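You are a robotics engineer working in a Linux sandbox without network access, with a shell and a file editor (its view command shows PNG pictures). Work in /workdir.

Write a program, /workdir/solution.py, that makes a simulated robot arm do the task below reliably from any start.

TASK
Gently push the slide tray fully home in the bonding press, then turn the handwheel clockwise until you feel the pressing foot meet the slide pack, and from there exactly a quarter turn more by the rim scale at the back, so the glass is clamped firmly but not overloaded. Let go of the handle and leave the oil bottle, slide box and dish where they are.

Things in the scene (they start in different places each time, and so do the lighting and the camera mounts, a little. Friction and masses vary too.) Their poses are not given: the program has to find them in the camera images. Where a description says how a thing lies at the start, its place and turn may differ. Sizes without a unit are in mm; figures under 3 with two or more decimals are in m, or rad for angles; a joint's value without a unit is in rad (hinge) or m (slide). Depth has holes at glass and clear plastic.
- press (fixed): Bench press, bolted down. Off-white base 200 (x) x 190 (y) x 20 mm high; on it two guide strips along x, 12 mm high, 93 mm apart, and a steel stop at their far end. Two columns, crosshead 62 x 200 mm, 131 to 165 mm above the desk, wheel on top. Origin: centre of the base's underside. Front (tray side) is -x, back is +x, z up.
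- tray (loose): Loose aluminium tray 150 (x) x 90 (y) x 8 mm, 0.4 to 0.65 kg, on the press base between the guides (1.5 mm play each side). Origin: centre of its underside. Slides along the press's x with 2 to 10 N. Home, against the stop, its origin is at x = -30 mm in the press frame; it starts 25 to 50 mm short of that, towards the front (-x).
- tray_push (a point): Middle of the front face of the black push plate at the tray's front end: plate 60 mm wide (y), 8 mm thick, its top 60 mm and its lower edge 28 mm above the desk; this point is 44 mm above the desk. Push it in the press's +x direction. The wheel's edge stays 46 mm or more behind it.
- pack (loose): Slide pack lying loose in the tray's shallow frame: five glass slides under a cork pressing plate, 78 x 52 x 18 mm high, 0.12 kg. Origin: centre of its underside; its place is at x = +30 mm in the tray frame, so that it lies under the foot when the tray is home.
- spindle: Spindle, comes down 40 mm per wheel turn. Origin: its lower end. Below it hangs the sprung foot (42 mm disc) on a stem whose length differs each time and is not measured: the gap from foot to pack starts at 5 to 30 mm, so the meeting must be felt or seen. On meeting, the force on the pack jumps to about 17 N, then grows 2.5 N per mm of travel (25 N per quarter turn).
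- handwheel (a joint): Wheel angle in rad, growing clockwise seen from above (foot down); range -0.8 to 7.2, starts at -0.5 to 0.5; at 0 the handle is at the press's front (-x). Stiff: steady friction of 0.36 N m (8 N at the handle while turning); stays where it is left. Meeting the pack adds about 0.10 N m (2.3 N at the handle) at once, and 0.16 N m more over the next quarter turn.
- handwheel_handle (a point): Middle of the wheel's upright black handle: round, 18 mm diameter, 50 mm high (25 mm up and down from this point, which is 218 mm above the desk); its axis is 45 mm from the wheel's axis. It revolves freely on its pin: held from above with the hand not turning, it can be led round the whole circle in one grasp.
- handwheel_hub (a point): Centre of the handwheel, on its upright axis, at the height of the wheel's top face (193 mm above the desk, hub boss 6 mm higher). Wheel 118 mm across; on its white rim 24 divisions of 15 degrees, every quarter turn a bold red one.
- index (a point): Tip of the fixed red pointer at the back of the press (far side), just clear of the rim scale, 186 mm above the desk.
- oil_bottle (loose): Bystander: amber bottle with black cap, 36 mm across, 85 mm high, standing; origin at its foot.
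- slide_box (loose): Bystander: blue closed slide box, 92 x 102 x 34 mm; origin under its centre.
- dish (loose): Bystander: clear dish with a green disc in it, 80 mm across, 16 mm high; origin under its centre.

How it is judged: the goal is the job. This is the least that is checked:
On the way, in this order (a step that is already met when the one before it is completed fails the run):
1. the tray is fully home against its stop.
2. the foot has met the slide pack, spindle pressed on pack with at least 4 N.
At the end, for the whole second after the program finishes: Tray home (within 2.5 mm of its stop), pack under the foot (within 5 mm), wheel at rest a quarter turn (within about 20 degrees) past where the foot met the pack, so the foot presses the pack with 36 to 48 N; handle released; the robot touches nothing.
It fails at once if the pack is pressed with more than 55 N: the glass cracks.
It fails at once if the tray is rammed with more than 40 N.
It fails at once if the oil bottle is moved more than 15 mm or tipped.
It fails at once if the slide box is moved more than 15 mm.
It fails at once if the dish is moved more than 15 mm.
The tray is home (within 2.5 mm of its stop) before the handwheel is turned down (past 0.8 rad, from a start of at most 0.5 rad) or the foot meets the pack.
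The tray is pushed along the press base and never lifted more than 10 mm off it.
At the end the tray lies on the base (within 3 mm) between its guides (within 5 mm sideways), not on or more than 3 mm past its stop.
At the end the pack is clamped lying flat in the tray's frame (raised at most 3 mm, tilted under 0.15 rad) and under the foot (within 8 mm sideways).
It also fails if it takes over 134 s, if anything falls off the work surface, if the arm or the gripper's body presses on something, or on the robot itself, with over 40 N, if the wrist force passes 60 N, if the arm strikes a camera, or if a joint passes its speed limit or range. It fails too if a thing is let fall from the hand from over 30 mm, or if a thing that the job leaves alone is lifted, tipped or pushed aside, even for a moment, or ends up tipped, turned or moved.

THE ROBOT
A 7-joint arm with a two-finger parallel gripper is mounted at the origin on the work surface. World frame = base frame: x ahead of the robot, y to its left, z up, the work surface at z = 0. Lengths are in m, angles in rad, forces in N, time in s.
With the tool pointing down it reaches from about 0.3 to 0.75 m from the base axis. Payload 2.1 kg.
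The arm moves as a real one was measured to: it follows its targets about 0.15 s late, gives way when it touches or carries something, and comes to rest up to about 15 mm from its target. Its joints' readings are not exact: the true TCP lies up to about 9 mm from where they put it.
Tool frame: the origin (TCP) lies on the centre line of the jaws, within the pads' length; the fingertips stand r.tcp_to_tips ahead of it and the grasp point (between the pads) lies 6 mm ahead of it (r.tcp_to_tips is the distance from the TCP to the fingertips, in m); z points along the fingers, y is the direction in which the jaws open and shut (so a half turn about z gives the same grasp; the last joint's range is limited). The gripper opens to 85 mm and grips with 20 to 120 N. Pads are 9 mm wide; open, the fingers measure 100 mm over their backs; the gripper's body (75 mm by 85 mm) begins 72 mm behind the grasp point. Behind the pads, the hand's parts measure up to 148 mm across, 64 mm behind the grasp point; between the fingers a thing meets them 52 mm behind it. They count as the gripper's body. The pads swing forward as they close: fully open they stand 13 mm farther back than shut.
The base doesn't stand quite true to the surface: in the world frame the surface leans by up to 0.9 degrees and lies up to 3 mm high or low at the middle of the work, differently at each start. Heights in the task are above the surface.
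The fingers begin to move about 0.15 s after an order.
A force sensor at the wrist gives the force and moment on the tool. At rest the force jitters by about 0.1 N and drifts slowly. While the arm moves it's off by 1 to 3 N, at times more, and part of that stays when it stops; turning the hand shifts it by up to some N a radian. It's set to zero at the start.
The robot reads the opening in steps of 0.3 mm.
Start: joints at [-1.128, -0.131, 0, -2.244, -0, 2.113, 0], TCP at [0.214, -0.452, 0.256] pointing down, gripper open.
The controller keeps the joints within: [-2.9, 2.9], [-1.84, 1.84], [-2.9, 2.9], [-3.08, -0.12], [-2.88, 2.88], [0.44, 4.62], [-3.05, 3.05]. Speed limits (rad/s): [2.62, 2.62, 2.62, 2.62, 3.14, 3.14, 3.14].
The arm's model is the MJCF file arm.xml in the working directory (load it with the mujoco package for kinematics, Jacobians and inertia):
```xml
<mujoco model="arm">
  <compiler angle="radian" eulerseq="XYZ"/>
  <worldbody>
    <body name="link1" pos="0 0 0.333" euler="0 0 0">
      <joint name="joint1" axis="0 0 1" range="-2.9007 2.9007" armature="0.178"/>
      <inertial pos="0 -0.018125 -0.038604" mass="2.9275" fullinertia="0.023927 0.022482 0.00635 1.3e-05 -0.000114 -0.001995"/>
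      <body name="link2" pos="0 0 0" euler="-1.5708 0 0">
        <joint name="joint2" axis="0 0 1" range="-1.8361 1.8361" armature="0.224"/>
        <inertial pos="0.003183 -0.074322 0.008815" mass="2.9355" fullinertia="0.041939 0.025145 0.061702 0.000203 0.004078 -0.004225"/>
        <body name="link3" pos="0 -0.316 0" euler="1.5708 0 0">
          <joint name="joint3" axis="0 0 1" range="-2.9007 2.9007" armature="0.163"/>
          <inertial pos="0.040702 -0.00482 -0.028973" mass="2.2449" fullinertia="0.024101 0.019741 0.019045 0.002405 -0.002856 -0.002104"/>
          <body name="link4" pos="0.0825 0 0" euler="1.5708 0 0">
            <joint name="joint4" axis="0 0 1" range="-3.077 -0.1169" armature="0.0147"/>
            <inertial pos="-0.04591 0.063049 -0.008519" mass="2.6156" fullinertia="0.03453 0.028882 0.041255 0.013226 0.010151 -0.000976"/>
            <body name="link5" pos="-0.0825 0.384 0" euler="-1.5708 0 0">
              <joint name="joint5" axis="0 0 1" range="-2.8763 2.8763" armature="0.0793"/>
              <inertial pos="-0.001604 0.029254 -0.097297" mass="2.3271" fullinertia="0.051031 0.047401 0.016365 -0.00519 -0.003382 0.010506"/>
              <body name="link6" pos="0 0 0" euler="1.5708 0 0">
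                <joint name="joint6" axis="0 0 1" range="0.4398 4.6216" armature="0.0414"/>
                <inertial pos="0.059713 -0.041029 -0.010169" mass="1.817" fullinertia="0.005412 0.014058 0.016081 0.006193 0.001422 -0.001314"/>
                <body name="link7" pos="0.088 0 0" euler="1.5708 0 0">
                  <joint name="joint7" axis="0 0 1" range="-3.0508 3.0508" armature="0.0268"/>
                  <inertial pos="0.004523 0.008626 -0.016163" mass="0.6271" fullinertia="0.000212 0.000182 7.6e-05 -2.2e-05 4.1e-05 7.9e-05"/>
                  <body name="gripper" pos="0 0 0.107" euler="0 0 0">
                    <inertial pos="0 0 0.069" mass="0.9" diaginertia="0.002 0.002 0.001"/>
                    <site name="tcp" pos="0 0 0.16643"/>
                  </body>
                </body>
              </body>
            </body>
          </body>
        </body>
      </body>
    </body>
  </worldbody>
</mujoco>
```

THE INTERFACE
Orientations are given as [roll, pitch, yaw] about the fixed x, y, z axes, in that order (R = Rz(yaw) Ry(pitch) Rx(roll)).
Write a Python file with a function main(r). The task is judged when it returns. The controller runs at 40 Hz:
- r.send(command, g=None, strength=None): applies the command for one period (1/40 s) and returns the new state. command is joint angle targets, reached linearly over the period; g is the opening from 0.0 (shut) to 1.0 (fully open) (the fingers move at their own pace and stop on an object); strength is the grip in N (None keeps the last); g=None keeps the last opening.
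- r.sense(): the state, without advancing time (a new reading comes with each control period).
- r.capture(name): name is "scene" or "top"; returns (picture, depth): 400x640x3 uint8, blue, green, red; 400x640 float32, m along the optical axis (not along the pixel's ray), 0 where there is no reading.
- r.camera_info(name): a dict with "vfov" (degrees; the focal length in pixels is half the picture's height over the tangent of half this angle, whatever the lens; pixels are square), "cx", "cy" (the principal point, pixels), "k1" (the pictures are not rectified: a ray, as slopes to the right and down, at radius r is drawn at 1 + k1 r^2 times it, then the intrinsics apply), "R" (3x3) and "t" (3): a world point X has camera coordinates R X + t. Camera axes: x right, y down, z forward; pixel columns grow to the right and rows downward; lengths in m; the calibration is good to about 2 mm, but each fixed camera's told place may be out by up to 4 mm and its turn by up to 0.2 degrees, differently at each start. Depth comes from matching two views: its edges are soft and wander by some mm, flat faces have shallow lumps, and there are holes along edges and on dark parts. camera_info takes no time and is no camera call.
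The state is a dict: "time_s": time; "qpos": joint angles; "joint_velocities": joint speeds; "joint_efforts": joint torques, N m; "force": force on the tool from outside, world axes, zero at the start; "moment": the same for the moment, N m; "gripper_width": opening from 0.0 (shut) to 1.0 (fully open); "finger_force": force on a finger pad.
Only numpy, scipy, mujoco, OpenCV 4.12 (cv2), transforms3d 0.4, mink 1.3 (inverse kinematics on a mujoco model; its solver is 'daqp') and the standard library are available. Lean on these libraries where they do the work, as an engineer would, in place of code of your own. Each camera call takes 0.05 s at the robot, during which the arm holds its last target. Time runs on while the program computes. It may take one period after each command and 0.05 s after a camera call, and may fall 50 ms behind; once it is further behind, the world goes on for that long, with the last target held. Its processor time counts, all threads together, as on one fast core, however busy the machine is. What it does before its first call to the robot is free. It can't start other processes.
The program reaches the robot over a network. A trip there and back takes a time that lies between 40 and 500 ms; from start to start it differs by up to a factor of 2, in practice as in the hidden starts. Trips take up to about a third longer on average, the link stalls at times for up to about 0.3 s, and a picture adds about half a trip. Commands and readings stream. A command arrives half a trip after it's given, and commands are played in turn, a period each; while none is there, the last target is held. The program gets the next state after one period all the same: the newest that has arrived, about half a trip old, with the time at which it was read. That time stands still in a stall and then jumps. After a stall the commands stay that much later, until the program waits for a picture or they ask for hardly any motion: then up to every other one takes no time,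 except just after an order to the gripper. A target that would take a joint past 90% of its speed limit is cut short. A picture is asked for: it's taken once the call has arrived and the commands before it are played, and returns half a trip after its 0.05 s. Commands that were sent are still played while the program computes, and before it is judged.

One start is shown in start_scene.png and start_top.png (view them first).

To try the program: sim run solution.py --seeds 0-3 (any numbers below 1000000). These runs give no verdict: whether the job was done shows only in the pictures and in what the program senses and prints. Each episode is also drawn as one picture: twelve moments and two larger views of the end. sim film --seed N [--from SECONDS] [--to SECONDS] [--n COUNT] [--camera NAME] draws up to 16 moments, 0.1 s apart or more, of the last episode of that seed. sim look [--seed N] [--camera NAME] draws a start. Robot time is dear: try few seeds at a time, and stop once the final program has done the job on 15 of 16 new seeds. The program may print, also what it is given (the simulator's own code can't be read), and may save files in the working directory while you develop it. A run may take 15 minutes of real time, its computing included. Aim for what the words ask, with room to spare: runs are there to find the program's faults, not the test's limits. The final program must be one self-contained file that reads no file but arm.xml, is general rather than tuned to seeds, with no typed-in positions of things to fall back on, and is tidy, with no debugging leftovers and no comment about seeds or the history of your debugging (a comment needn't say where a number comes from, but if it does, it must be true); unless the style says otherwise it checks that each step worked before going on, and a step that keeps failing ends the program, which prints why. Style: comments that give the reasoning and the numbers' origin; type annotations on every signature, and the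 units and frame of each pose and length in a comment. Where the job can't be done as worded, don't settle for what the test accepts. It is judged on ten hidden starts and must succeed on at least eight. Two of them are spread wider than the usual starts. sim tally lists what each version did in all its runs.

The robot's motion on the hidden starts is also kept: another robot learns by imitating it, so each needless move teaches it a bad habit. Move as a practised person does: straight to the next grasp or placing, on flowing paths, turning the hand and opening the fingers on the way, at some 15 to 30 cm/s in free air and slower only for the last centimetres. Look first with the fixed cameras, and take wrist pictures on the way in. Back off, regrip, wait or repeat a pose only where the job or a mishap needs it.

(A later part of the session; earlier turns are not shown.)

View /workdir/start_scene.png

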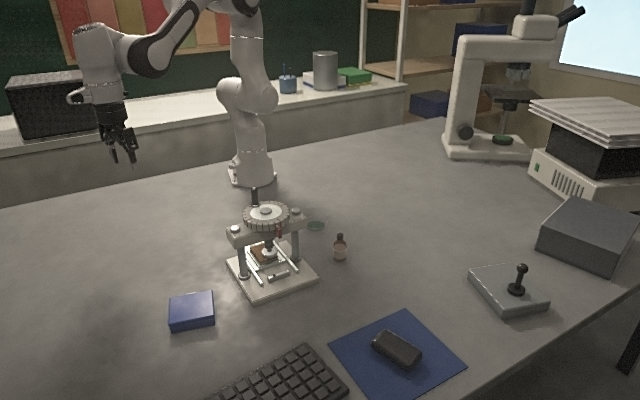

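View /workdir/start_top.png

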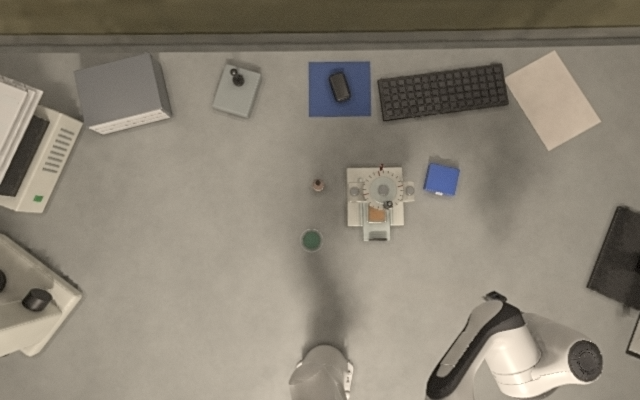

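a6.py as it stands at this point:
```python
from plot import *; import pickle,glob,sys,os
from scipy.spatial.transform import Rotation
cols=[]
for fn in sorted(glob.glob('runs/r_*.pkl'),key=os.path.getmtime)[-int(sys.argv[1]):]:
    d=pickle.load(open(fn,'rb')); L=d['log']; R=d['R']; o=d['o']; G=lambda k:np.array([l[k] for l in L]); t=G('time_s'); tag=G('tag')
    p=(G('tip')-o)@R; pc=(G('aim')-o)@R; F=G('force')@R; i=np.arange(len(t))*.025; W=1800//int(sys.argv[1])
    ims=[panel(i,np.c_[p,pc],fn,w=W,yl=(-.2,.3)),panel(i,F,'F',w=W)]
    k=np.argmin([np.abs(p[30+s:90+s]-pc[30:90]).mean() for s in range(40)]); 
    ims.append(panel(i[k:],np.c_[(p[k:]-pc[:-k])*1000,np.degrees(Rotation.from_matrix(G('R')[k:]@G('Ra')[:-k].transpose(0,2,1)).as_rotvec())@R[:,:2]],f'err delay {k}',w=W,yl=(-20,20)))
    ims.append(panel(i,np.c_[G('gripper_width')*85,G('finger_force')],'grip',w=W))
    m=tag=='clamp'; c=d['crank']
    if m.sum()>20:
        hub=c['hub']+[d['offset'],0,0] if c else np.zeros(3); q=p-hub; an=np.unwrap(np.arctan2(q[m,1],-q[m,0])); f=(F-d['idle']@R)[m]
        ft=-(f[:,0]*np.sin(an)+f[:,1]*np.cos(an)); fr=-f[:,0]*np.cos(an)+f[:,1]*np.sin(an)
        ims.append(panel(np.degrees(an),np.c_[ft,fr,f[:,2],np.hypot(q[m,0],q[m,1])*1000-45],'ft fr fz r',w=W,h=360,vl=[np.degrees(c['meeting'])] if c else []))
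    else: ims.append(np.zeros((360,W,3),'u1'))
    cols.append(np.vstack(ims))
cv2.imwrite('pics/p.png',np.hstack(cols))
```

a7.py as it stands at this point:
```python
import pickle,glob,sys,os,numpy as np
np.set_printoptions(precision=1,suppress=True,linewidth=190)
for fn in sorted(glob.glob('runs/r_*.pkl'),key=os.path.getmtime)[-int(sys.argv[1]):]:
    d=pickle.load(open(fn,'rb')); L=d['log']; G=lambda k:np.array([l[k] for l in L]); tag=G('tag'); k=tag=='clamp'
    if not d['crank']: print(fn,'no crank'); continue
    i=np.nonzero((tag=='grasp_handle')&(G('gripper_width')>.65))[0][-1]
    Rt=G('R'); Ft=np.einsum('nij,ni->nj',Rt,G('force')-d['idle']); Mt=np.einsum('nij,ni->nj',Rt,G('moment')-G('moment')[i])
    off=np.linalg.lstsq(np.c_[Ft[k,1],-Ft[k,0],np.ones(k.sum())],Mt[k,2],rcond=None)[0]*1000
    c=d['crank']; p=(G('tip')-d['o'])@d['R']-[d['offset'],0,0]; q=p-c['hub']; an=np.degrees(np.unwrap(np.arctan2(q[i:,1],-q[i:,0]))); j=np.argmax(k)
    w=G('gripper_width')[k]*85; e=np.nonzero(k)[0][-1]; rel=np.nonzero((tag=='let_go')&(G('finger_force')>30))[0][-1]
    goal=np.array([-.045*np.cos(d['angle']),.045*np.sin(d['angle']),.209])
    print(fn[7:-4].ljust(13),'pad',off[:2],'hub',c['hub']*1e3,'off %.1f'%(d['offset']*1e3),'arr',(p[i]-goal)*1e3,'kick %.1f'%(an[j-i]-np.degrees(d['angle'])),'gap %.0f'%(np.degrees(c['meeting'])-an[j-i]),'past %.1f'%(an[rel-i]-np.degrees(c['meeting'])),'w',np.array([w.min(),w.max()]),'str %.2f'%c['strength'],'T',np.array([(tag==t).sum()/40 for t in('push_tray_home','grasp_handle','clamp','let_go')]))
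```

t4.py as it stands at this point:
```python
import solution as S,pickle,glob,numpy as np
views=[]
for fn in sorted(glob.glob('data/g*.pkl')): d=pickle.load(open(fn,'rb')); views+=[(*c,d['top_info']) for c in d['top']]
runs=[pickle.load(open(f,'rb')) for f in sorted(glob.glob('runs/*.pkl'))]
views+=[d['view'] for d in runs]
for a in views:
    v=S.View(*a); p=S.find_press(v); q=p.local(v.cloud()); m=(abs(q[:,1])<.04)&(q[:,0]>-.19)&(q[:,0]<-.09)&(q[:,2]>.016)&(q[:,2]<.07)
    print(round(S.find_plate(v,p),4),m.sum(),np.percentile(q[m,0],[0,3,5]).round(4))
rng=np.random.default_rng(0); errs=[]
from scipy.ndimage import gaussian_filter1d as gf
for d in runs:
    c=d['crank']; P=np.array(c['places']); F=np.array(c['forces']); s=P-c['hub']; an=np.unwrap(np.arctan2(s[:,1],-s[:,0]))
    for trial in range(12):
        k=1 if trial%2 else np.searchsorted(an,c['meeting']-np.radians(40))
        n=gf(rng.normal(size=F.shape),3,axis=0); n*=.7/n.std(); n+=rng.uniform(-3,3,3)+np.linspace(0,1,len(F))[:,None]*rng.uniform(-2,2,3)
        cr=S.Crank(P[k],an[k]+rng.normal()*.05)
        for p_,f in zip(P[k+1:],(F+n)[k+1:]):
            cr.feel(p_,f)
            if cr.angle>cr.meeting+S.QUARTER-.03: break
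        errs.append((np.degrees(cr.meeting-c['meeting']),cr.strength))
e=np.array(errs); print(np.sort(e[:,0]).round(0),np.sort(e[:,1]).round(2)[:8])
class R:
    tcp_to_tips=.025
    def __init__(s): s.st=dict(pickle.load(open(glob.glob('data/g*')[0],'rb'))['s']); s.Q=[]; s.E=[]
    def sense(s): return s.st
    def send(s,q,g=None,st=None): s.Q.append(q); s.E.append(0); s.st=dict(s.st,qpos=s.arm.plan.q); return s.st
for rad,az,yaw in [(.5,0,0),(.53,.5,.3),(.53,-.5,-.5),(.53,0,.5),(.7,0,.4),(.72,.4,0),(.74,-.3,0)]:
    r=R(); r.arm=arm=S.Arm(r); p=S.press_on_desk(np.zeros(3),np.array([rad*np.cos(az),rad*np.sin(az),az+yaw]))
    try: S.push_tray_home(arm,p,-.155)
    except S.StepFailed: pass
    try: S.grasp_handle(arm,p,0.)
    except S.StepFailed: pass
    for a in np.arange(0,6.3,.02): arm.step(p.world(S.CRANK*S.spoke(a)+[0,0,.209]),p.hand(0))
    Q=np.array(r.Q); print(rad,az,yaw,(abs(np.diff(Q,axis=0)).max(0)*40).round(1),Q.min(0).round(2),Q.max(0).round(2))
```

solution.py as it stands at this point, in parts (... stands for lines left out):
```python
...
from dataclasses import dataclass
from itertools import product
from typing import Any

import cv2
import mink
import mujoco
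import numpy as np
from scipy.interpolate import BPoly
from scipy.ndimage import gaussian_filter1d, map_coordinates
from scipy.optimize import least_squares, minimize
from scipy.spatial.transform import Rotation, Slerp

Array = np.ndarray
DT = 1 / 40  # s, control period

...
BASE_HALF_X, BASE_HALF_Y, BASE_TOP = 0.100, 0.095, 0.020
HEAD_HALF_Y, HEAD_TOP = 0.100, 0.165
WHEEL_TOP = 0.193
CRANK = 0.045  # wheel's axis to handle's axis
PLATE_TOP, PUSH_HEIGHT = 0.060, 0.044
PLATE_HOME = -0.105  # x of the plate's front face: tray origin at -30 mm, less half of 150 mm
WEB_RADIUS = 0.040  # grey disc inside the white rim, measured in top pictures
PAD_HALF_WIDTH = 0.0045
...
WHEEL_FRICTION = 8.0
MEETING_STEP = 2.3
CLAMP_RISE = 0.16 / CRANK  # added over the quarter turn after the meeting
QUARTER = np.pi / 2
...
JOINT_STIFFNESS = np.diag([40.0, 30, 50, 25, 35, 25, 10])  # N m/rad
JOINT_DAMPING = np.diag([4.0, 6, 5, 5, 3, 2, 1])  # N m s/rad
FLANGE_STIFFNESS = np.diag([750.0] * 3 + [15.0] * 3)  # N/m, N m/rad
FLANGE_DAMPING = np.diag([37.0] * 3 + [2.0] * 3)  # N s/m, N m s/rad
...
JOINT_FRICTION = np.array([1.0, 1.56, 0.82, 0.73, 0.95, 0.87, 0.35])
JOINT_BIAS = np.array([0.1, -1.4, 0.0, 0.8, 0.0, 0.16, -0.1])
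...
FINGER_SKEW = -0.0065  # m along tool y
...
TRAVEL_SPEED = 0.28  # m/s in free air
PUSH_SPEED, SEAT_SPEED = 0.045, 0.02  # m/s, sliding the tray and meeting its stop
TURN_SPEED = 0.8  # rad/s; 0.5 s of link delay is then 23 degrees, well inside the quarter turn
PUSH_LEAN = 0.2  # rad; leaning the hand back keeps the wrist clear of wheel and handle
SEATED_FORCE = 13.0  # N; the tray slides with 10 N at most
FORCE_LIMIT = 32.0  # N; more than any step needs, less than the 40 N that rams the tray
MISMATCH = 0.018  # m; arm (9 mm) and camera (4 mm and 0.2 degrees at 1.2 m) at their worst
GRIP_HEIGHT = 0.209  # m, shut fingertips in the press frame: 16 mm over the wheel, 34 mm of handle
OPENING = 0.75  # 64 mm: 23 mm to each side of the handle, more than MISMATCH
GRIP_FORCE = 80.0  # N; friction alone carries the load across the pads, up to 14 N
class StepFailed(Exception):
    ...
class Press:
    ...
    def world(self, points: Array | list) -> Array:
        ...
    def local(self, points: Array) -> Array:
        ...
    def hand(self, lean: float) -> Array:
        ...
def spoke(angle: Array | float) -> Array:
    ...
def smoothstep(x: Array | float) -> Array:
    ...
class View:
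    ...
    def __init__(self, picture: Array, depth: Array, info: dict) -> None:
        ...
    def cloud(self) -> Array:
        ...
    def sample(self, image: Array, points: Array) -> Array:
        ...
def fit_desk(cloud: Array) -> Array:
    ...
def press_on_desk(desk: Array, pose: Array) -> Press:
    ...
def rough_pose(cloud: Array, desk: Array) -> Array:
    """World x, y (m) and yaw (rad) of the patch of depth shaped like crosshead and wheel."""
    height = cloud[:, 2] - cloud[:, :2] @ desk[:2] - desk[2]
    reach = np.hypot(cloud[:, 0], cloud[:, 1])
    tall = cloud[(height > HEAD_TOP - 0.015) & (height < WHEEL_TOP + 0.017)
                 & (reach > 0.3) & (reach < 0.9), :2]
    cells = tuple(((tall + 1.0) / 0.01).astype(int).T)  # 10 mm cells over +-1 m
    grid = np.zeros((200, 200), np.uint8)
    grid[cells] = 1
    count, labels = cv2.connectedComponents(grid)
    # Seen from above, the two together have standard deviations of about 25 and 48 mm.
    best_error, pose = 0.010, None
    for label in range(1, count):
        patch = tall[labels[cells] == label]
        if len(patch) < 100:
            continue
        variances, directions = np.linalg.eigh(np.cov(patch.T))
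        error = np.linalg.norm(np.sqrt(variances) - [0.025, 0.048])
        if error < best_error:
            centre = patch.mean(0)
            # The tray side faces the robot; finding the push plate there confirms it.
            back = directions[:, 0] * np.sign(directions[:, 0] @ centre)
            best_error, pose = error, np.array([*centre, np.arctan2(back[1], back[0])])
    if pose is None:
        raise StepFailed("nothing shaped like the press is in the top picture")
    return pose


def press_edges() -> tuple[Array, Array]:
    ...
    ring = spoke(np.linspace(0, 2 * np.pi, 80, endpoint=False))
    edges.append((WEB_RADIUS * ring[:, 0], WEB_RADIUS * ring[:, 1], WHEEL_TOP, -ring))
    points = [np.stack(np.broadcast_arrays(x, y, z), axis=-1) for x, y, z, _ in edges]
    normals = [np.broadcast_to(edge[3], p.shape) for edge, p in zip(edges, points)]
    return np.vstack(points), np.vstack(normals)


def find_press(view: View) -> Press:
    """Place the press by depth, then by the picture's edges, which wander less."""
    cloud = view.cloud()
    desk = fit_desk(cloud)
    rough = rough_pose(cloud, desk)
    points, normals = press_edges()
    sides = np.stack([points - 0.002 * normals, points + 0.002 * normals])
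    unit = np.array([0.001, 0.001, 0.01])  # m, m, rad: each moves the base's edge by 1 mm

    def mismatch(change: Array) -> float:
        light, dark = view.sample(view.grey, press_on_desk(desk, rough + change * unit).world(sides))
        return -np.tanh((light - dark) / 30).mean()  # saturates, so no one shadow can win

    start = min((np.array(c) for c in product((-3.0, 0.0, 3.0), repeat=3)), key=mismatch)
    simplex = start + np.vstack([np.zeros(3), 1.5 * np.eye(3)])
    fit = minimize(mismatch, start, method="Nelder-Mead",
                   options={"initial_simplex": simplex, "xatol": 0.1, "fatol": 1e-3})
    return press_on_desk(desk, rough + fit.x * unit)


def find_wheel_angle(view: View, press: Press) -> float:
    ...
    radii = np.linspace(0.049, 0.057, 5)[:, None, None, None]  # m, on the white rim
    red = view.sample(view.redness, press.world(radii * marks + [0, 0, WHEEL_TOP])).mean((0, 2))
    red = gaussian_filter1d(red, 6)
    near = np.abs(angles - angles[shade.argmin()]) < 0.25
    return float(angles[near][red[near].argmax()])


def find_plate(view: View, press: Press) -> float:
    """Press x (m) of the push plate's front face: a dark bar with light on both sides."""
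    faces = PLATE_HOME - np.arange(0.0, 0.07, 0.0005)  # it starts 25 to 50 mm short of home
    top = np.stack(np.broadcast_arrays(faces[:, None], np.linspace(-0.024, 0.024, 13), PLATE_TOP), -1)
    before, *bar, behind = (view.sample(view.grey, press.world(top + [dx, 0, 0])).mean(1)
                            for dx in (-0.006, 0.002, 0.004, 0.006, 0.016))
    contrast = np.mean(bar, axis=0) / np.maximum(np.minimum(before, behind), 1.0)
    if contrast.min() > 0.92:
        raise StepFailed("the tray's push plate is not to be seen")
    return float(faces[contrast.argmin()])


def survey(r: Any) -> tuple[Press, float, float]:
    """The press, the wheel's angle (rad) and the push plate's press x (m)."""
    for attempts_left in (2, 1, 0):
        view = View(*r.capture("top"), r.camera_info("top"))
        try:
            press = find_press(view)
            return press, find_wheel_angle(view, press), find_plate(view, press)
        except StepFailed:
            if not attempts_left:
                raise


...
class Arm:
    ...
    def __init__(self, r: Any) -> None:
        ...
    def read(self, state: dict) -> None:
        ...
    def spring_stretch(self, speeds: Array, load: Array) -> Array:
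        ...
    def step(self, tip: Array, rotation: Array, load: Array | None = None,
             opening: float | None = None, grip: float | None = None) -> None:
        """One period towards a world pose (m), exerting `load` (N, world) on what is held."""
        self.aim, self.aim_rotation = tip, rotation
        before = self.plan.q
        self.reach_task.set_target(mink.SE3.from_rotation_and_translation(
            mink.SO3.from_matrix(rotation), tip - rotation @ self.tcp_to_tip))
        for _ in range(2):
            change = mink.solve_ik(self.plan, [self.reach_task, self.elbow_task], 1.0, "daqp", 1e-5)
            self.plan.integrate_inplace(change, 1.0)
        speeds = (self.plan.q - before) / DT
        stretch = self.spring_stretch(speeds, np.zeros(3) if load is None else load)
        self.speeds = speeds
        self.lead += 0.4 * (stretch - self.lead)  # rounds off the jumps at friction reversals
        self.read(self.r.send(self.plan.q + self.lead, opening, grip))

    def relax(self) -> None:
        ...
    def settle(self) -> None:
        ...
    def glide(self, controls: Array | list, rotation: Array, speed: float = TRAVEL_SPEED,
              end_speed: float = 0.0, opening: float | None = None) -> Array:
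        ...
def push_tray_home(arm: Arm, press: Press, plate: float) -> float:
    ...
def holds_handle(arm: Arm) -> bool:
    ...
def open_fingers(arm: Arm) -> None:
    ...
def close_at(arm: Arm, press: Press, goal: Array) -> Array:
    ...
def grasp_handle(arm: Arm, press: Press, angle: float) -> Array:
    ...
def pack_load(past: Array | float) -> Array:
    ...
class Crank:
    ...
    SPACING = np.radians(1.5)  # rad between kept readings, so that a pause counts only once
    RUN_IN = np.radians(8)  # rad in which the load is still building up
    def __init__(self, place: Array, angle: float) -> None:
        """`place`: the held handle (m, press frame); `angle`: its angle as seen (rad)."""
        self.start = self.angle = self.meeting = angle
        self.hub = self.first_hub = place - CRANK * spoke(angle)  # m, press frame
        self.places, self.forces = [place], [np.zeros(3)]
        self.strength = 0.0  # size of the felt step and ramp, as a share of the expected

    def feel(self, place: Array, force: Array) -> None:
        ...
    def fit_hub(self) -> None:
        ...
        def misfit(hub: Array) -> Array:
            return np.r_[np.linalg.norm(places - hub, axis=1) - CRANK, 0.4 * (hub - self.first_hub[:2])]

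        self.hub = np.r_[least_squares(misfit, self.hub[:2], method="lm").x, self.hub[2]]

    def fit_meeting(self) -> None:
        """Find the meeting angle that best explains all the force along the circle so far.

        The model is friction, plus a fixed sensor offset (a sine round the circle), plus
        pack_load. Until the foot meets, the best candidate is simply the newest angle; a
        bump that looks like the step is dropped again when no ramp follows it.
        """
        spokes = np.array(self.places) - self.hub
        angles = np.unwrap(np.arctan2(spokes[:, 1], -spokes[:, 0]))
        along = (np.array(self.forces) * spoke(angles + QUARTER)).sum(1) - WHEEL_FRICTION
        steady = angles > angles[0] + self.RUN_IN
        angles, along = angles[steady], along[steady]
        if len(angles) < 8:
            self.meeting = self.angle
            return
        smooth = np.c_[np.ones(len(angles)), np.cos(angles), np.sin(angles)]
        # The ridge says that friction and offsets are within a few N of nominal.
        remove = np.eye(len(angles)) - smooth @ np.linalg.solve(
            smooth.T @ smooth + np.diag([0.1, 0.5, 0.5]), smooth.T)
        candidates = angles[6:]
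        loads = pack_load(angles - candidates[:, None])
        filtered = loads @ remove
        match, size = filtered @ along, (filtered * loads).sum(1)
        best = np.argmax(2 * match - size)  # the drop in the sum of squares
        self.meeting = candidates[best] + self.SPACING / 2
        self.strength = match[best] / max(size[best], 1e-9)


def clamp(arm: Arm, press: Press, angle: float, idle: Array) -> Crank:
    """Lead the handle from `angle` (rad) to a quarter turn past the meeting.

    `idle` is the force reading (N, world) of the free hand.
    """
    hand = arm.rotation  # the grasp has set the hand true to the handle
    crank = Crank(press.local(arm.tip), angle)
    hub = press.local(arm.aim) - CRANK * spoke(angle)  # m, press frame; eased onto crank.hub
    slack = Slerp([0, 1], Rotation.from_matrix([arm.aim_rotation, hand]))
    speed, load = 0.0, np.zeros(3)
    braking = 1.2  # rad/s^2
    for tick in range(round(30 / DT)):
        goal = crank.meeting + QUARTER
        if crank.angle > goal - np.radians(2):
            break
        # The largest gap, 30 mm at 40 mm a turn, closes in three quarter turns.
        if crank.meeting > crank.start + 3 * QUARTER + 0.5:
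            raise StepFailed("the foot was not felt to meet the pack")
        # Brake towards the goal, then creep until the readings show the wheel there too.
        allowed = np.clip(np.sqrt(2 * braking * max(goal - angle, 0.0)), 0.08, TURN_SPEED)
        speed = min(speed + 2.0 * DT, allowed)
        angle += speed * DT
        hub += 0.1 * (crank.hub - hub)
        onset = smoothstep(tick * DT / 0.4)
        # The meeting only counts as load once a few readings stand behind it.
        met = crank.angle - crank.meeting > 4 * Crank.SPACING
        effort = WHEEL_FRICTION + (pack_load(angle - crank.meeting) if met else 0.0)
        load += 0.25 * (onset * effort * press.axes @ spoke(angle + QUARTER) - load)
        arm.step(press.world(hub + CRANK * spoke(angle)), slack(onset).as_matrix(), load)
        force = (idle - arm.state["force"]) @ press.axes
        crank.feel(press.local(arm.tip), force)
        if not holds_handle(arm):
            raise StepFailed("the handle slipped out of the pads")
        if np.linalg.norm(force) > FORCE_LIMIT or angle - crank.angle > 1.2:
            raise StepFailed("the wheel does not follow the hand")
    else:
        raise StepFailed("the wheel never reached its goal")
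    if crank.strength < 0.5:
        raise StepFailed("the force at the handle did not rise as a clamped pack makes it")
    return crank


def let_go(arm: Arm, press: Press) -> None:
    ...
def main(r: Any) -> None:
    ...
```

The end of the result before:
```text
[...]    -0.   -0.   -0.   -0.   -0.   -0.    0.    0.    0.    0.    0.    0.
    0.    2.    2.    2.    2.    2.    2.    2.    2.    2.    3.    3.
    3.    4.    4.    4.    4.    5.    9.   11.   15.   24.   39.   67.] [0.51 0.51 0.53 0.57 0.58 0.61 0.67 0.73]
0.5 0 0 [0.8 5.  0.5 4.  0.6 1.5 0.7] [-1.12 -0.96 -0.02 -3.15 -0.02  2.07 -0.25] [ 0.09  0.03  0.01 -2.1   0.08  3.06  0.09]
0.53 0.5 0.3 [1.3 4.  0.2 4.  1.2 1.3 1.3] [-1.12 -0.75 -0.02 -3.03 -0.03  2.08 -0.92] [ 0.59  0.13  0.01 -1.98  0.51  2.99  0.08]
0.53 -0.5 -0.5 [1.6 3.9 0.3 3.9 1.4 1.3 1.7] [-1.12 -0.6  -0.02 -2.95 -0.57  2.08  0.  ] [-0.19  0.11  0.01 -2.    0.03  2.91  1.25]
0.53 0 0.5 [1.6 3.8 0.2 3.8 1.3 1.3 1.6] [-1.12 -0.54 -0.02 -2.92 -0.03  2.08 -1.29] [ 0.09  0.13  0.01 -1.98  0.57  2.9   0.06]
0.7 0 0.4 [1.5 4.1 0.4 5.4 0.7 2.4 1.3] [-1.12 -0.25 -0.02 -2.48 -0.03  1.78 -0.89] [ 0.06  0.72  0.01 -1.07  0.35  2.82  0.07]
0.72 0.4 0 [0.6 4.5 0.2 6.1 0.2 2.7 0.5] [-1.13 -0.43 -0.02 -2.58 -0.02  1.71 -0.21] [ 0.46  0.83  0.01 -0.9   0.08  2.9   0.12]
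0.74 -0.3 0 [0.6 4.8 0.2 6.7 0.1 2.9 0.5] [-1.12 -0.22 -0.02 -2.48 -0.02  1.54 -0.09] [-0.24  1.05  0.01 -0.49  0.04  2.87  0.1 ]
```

```bash
cd /workdir; python - <<'E'
s=open('solution.py').read()
def rep(a,b):
    global s
    assert s.count(a)==1,a
    s=s.replace(a,b)
a=s.index("def find_plate("); b=s.index("def survey(")
s=s[:a]+'''def find_plate(cloud: Array, press: Press) -> float:
    """Press x (m) of the push plate's front face, which is flush with the tray's front end."""
    x, y, z = press.local(cloud).T
    # The tray starts 25 to 50 mm short of home, so that end juts out over the bare desk.
    jutting = (np.abs(y) < 0.04) & (x > PLATE_HOME - 0.085) & (x < 0.01 - BASE_HALF_X)
    tray = x[jutting & (z > BASE_TOP - 0.004) & (z < PLATE_TOP + 0.01)]
    if len(tray) < 20:
        raise StepFailed("the tray is not to be seen at the front of the press")
    return float(np.percentile(tray, 3))


'''+s[b:]
rep("def find_press(view: View)","def find_press(view: View, cloud: Array)")
rep("""    cloud = view.cloud()
    desk = fit_desk(cloud)""","    desk = fit_desk(cloud)")
rep("""        try:
            press = find_press(view)
""","""        cloud = view.cloud()
        try:
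            press = find_press(view, cloud)
""")
rep("find_plate(view, press)","find_plate(cloud, press)")
rep("finding the push plate there","finding the tray there")
rep("""        self.read(self.r.send(self.plan.q + self.lead, opening, grip))""","""        low, high = self.model.jnt_range.T
        target = np.clip(self.plan.q + self.lead, low + 0.04, high - 0.04)
        self.read(self.r.send(target, opening, grip))""")
a=s.index("        smooth = np.c_["); b=s.index("        match, size")
s=s[:a]+'''        # Errors (N) and their reach along the arc (rad): jitter, ripple, slow wander and the
        # sensor's offset, then the spread in friction. Slow errors cannot mimic a sharp step.
        apart = np.abs(angles - angles[:, None])
        covariance = (0.25**2 * np.eye(len(angles)) + 0.3**2 * np.exp(-apart / 0.1)
                      + 0.7**2 * np.exp(-(apart / 0.7) ** 2) + 1.5**2 * np.cos(apart) + 2.0**2)
        candidates = angles[6:]
        loads = pack_load(angles - candidates[:, None])
        filtered = cho_solve(cho_factor(covariance), loads.T).T
'''+s[b:]
rep("""        The model is friction, plus a fixed sensor offset (a sine round the circle), plus
        pack_load. Until the foot meets, the best candidate is simply the newest angle; a
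        bump that looks like the step is dropped again when no ramp follows it.""","""        The model is friction plus pack_load, fitted by generalised least squares. Until the
        foot meets, the best candidate is simply the newest angle; a bump that looks like the
        step is dropped again when it does not last.""")
rep("from scipy.ndimage","from scipy.linalg import cho_factor, cho_solve\nfrom scipy.ndimage")
rep("the drop in the sum of squares","the drop in the weighted sum of squares")
open('solution.py','w').write(s)
E
cat > t5.py <<'E'
import solution as S,pickle,glob,numpy as np,time
from scipy.ndimage import gaussian_filter1d as gf
runs=[pickle.load(open(f,'rb')) for f in sorted(glob.glob('runs/*.pkl'))]
for d in runs:
    c=d['crank']; P=np.array(c['places']); F=np.array(c['forces']); s=P-c['hub']; an=np.unwrap(np.arctan2(s[:,1],-s[:,0]))
    r=((F*S.spoke(an+S.QUARTER)).sum(1)-8-S.pack_load(an-c['meeting']))[6:]; m=r.mean(); r-=m
    print('resid',m.round(2),r.std().round(2),[round(float((r[k:]*r[:-k]).mean()/r.var()),2) for k in (1,2,4,8,16)])
for amp in (.35,.7):
  rng=np.random.default_rng(0); errs=[]
  for d in runs:
    c=d['crank']; P=np.array(c['places']); F=np.array(c['forces']); s=P-c['hub']; an=np.unwrap(np.arctan2(s[:,1],-s[:,0]))
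    for trial in range(12):
        k=1 if trial%2 else np.searchsorted(an,c['meeting']-np.radians(40))
        n=gf(rng.normal(size=F.shape),3,axis=0); n*=amp/n.std(); n+=rng.uniform(-3,3,3)+np.linspace(0,1,len(F))[:,None]*rng.uniform(-2,2,3)
        cr=S.Crank(P[k],an[k]+rng.normal()*.05)
        for p_,f in zip(P[k+1:],(F+n)[k+1:]):
            t=time.process_time(); cr.feel(p_,f); t=time.process_time()-t
            if cr.angle>cr.meeting+S.QUARTER-.03: break
        errs.append((np.degrees(cr.meeting-c['meeting']),cr.strength,t))
  e=np.array(errs); print(np.sort(e[:,0]).round(0),np.sort(e[:,1]).round(2)[:8],e[:,2].max())
E
OPENBLAS_NUM_THREADS=1 python t5.py
```

```text
resid 0.39 0.55 [0.58, 0.45, 0.18, 0.18, 0.14]
resid 0.47 0.51 [0.53, 0.45, 0.35, 0.42, 0.15]
resid 0.35 0.41 [0.37, 0.3, 0.09, 0.09, 0.07]
resid 0.39 0.57 [0.64, 0.58, 0.38, 0.25, 0.18]
resid 0.43 0.41 [0.48, 0.3, 0.04, -0.04, -0.23]
resid 0.44 0.62 [0.75, 0.69, 0.59, 0.45, 0.45]
[-0. -0. -0. -0. -0. -0. -0. -0. -0. -0. -0. -0. -0. -0. -0. -0. -0. -0.
 -0. -0. -0. -0. -0. -0. -0. -0. -0. -0. -0. -0. -0. -0. -0. -0. -0. -0.
 -0. -0. -0. -0. -0. -0. -0. -0. -0. -0. -0. -0. -0. -0. -0. -0. -0. -0.
 -0.  0.  0.  0.  0.  0.  0.  0.  0.  0.  0.  0.  0.  0.  0.  0.  0.  0.] [0.75 0.77 0.78 0.78 0.8  0.81 0.82 0.82] 0.0009867099999998352
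[-134.  -98.  -88.  -14.   -0.   -0.   -0.   -0.   -0.   -0.   -0.   -0.
   -0.   -0.   -0.   -0.   -0.   -0.   -0.   -0.   -0.   -0.   -0.   -0.
   -0.   -0.   -0.   -0.   -0.   -0.   -0.   -0.   -0.   -0.   -0.   -0.
   -0.   -0.   -0.   -0.   -0.   -0.   -0.   -0.   -0.   -0.   -0.   -0.
   -0.   -0.   -0.   -0.   -0.   -0.   -0.    0.    0.    0.    0.    0.
    0.    0.    0.    0.    0.    0.    0.    0.    0.    0.    0.    2.] [0.51 0.55 0.62 0.66 0.68 0.69 0.69 0.73] 0.0010897599999997176
```

```bash
cd /workdir; python - <<'E'
s=open('solution.py').read()
def rep(a,b):
    global s
    assert s.count(a)==1,a
    s=s.replace(a,b)
rep("""        if len(angles) < 8:
            self.meeting = self.angle
            return
""","""        self.meeting, self.met = self.angle, False
        if len(angles) < 12:
            return
        # By now the pack is pressed with about 50 N, whatever the fit below makes of it.
        if np.median(along[-6:]) - np.median(along[:12]) > 8.5:
            raise StepFailed("the wheel has grown too stiff to go on safely")
""")
rep("candidates = angles[6:]","candidates = angles[6:-4]  # each needs a few readings on both sides")
rep("""        self.meeting = candidates[best] + self.SPACING / 2
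        self.strength = match[best] / max(size[best], 1e-9)
""","""        self.strength = match[best] / size[best]
        if self.strength > 0.7:
            self.meeting, self.met = candidates[best] + self.SPACING / 2, True
""")
rep("""Until the
        foot meets, the best candidate is simply the newest angle; a bump that looks like the
        step is dropped again when it does not last.""","""Until a
        candidate shows most of the expected size, the meeting is put at the newest angle; a
        bump that looks like the step is dropped again when it does not last.""")
rep("""        self.strength = 0.0  #""","""        self.met = False
        self.strength = 0.0  #""")
rep("""        # The meeting only counts as load once a few readings stand behind it.
        met = crank.angle - crank.meeting > 4 * Crank.SPACING
""","")
rep("if met else","if crank.met else")
rep("""        if crank.angle > goal - np.radians(2):
            break
""","""        if crank.met and crank.angle > goal - np.radians(2):
            return crank
""")
rep("""    else:
        raise StepFailed("the wheel never reached its goal")
    if crank.strength < 0.5:
        raise StepFailed("the force at the handle did not rise as a clamped pack makes it")
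    return crank
""","""    raise StepFailed("the wheel never reached its goal")
""")
rep("""        # By now the pack is pressed with about 50 N, whatever the fit below makes of it.
""","""        # A quarter turn adds 6 N, and the sensor may be 2.5 N out: more means overload.
""")
open('solution.py','w').write(s)
E
sed -i 's/t=time.process_time(); cr.feel(p_,f); t=time.process_time()-t/t=0\n            try: cr.feel(p_,f)\n            except S.StepFailed: t=1; print("guard",np.degrees(cr.angle-c["meeting"])); break/; s/(.35,.7)/(0,.35,.7)/' t5.py
OPENBLAS_NUM_THREADS=1 python t5.py | tail -n +7
```

```text
guard 29.091965077998122
guard 82.07980929689707
guard 60.69787565251803
guard 36.2810320100409
guard 80.24649903676222
guard 46.54801669917882
guard 34.579880211219795
guard 86.57446220826266
guard 7.320903648003881
guard 70.22231015790658
guard 60.66040736819882
guard 58.499985988926376
guard 82.58593451064229
guard 32.12458064532572
guard 59.227833107602066
guard 69.12439581831929
guard 59.24889433448887
[-0. -0. -0. -0. -0. -0. -0. -0. -0. -0. -0. -0. -0. -0. -0. -0. -0. -0.
 -0. -0. -0. -0. -0. -0. -0. -0. -0. -0. -0. -0. -0. -0. -0. -0. -0. -0.
 -0. -0. -0. -0.  0.  0.  0.  0.  0.  0.  0.  0.  0.  0.  0.  0.  0.  0.
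  0.  7. 29. 32. 35. 36. 47. 58. 59. 59. 61. 61. 69. 70. 80. 82. 83. 87.] [0.58 0.8  0.8  0.8  0.82 0.83 0.83 0.83] 1.0
guard 31.301551679178203
guard 80.29743414947566
guard 78.01138769753665
guard 58.63635711680026
guard 34.58180916223596
guard 87.38865258647263
guard 43.945304334800575
guard 75.90967245672374
guard 31.18279714836856
guard 84.66200294407102
guard 5.101050771659986
guard 86.57372830929683
guard 50.92066450206897
guard 60.66040736819882
guard 56.39906023121643
guard 72.7224485039691
guard 32.12458064532572
guard 86.36033718814431
guard 43.37524910551805
guard 69.12439581831929
guard 59.24889433448887
[-0. -0. -0. -0. -0. -0. -0. -0. -0. -0. -0. -0. -0. -0. -0. -0. -0. -0.
 -0. -0. -0. -0. -0. -0. -0. -0. -0. -0. -0. -0. -0. -0. -0. -0. -0. -0.
 -0. -0.  0.  0.  0.  0.  0.  0.  0.  0.  0.  0.  0.  0.  0.  5. 31. 31.
 32. 35. 43. 44. 51. 56. 59. 59. 61. 69. 73. 76. 78. 80. 85. 86. 87. 87.] [0.5  0.76 0.77 0.78 0.78 0.8  0.82 0.82] 1.0
guard 31.301551679178203
guard 71.75206500073423
guard 33.974259735094144
guard 45.6446474500742
guard 34.58180916223596
guard 87.38865258647263
guard 38.472660508689906
guard 67.15688952958293
guard 31.18279714836856
guard 86.58668340726753
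guard 75.33077164730915
guard 5.101050771659986
guard 80.18082713262469
guard 48.599295332948444
guard 54.67287130925168
guard 64.88110009068573
guard 71.94198114986109
guard 34.8192052837032
guard 86.36033718814431
guard 39.93802426890005
guard 69.12439581831929
guard 41.7454198515552
[-88.  -0.  -0.  -0.  -0.  -0.  -0.  -0.  -0.  -0.  -0.  -0.  -0.  -0.
  -0.  -0.  -0.  -0.  -0.  -0.  -0.  -0.  -0.  -0.  -0.  -0.  -0.  -0.
  -0.  -0.  -0.  -0.  -0.  -0.  -0.  -0.   0.   0.   0.   0.   0.   0.
   0.   0.   0.   0.   0.   2.   5.  31.  31.  34.  35.  35.  38.  40.
  42.  46.  49.  55.  65.  67.  69.  72.  72.  75.  80.  86.  86.  87.
  87.  87.] [0.6  0.62 0.66 0.69 0.7  0.71 0.73 0.74] 1.0
```

```bash
cd /workdir; python - <<'E'
s=open('solution.py').read()
def rep(a,b):
    global s
    assert s.count(a)==1,a
    s=s.replace(a,b)
a=s.index("        # A quarter turn adds 6 N"); b=s.index("        # Errors (N) and")
s=s[:a]+s[b:]
rep("""self.SPACING / 2, True
""","""self.SPACING / 2, True
        # Should the step have gone unrecognised: the glass cracks at a rise of about 7.7 N.
        elif np.median(along[-6:]) - np.median(along[:12]) > 7.0:
            raise StepFailed("the wheel grew stiff without a clear meeting")
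""")
open('solution.py','w').write(s)
E
OPENBLAS_NUM_THREADS=1 python t5.py | tail -n +7; cat solution.py tail.py > dev.py; sim run dev.py --seeds 8-11; python a6.py 4; python a7.py 4
```

View /workdir/pics/p.png

```text
guard 1.244721798434071
[-0. -0. -0. -0. -0. -0. -0. -0. -0. -0. -0. -0. -0. -0. -0. -0. -0. -0.
 -0. -0. -0. -0. -0. -0. -0. -0. -0. -0. -0. -0. -0. -0. -0. -0. -0. -0.
 -0. -0. -0. -0. -0. -0. -0. -0. -0. -0. -0. -0. -0. -0. -0. -0. -0. -0.
 -0.  0.  0.  0.  0.  0.  0.  0.  0.  0.  0.  0.  0.  0.  0.  0.  0.  1.] [0.34 0.8  0.8  0.8  0.82 0.83 0.83 0.83] 1.0
guard -2.6688527023548443
[-3. -0. -0. -0. -0. -0. -0. -0. -0. -0. -0. -0. -0. -0. -0. -0. -0. -0.
 -0. -0. -0. -0. -0. -0. -0. -0. -0. -0. -0. -0. -0. -0. -0. -0. -0. -0.
 -0. -0. -0. -0. -0. -0. -0. -0. -0. -0. -0. -0. -0. -0. -0. -0. -0. -0.
 -0. -0.  0.  0.  0.  0.  0.  0.  0.  0.  0.  0.  0.  0.  0.  0.  0.  0.] [0.41 0.75 0.77 0.78 0.78 0.8  0.81 0.82] 1.0
guard 29.516297375896638
guard 63.66345092328486
guard -29.682446568515335
[-88. -30.  -0.  -0.  -0.  -0.  -0.  -0.  -0.  -0.  -0.  -0.  -0.  -0.
  -0.  -0.  -0.  -0.  -0.  -0.  -0.  -0.  -0.  -0.  -0.  -0.  -0.  -0.
  -0.  -0.  -0.  -0.  -0.  -0.  -0.  -0.  -0.  -0.  -0.  -0.  -0.  -0.
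  -0.  -0.  -0.  -0.  -0.  -0.  -0.  -0.  -0.  -0.   0.   0.   0.   0.
   0.   0.   0.   0.   0.   0.   0.   0.   0.   0.   0.   2.  30.  64.
  86.  87.] [0.54 0.61 0.66 0.69 0.7  0.7  0.73 0.74] 1.0
seed 8: ran (21.54 s)
  peaks (forces smoothed over 0.04 s; joint_speed as a share of its limit): {'wrist_N': 24.63, 'joint_speed': 0.37}
  printed:
    Clamped: the foot met the pack at 205 degrees, the wheel went 88 degrees further.
    press [0.577 0.018 0.001] 0.17 angle -0.48 plate -0.1318 offset -0.0012 strength 0.78 hub [0.0017 0.0011 0.2098]
seed 9: ran (15.52 s)
  peaks (forces smoothed over 0.04 s; joint_speed as a share of its limit): {'wrist_N': 18.74, 'joint_speed': 0.32}
  printed:
    Clamped: the foot met the pack at 88 degrees, the wheel went 88 degrees further.
    press [ 0.596 -0.15   0.002] 0.16 angle 0.38 plate -0.1371 offset -0.0065 strength 1.15 hub [ 0.0009 -0.0024  0.2097]
seed 10: ran (21.07 s)
  peaks (forces smoothed over 0.04 s; joint_speed as a share of its limit): {'wrist_N': 22.75, 'joint_speed': 0.34}
  printed:
    Clamped: the foot met the pack at 182 degrees, the wheel went 88 degrees further.
    press [ 0.628 -0.022  0.004] -0.21 angle 0.01 plate -0.1395 offset 0.0009 strength 0.84 hub [0.0009 0.0003 0.21  ]
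seed 11: ran (18.86 s)
  peaks (forces smoothed over 0.04 s; joint_speed as a share of its limit): {'wrist_N': 20.46, 'joint_speed': 0.38}
  printed:
    Clamped: the foot met the pack at 140 degrees, the wheel went 88 degrees further.
    press [ 0.578 -0.101 -0.005] -0.28 angle -0.13 plate -0.1525 offset 0.0031 strength 0.99 hub [0.0013 0.0011 0.2097]
seed 8 drawn, picture: /workdir/pics/film_18_8.png
seed 9 drawn, picture: /workdir/pics/film_18_9.png
seed 10 drawn, picture: /workdir/pics/film_18_10.png
seed 11 drawn, picture: /workdir/pics/film_18_11.png
4 run
0.596_-0.150  pad [ 0.9 -4.7] hub [  0.9  -2.4 209.7] off -6.5 arr [ 1.2 -0.6  0.4] kick 1.1 gap 65 past 88.7 w [14.7 14.7] str 1.15 T [4.5 3.2 4.  1.6]
0.578_-0.101  pad [ 0.1 -5. ] hub [  1.3   1.1 209.7] off 3.1 arr [1.3 1.4 0.3] kick -0.3 gap 148 past 87.8 w [15.3 15.3] str 0.99 T [5.9 3.2 5.9 1.6]
0.628_-0.022  pad [-0.7 -5.1] hub [  0.9   0.3 210. ] off 0.9 arr [0.9 1.  0.6] kick 0.8 gap 180 past 88.8 w [14.7 14.7] str 0.84 T [6.  3.6 6.9 1.9]
0.577_0.018   pad [-0.5 -5.3] hub [  1.7   1.1 209.8] off -1.2 arr [ 1.1 -0.4  0.4] kick 0.4 gap 232 past 88.0 w [14.7 14.7] str 0.78 T [5.5 3.6 8.1 1.9]
```

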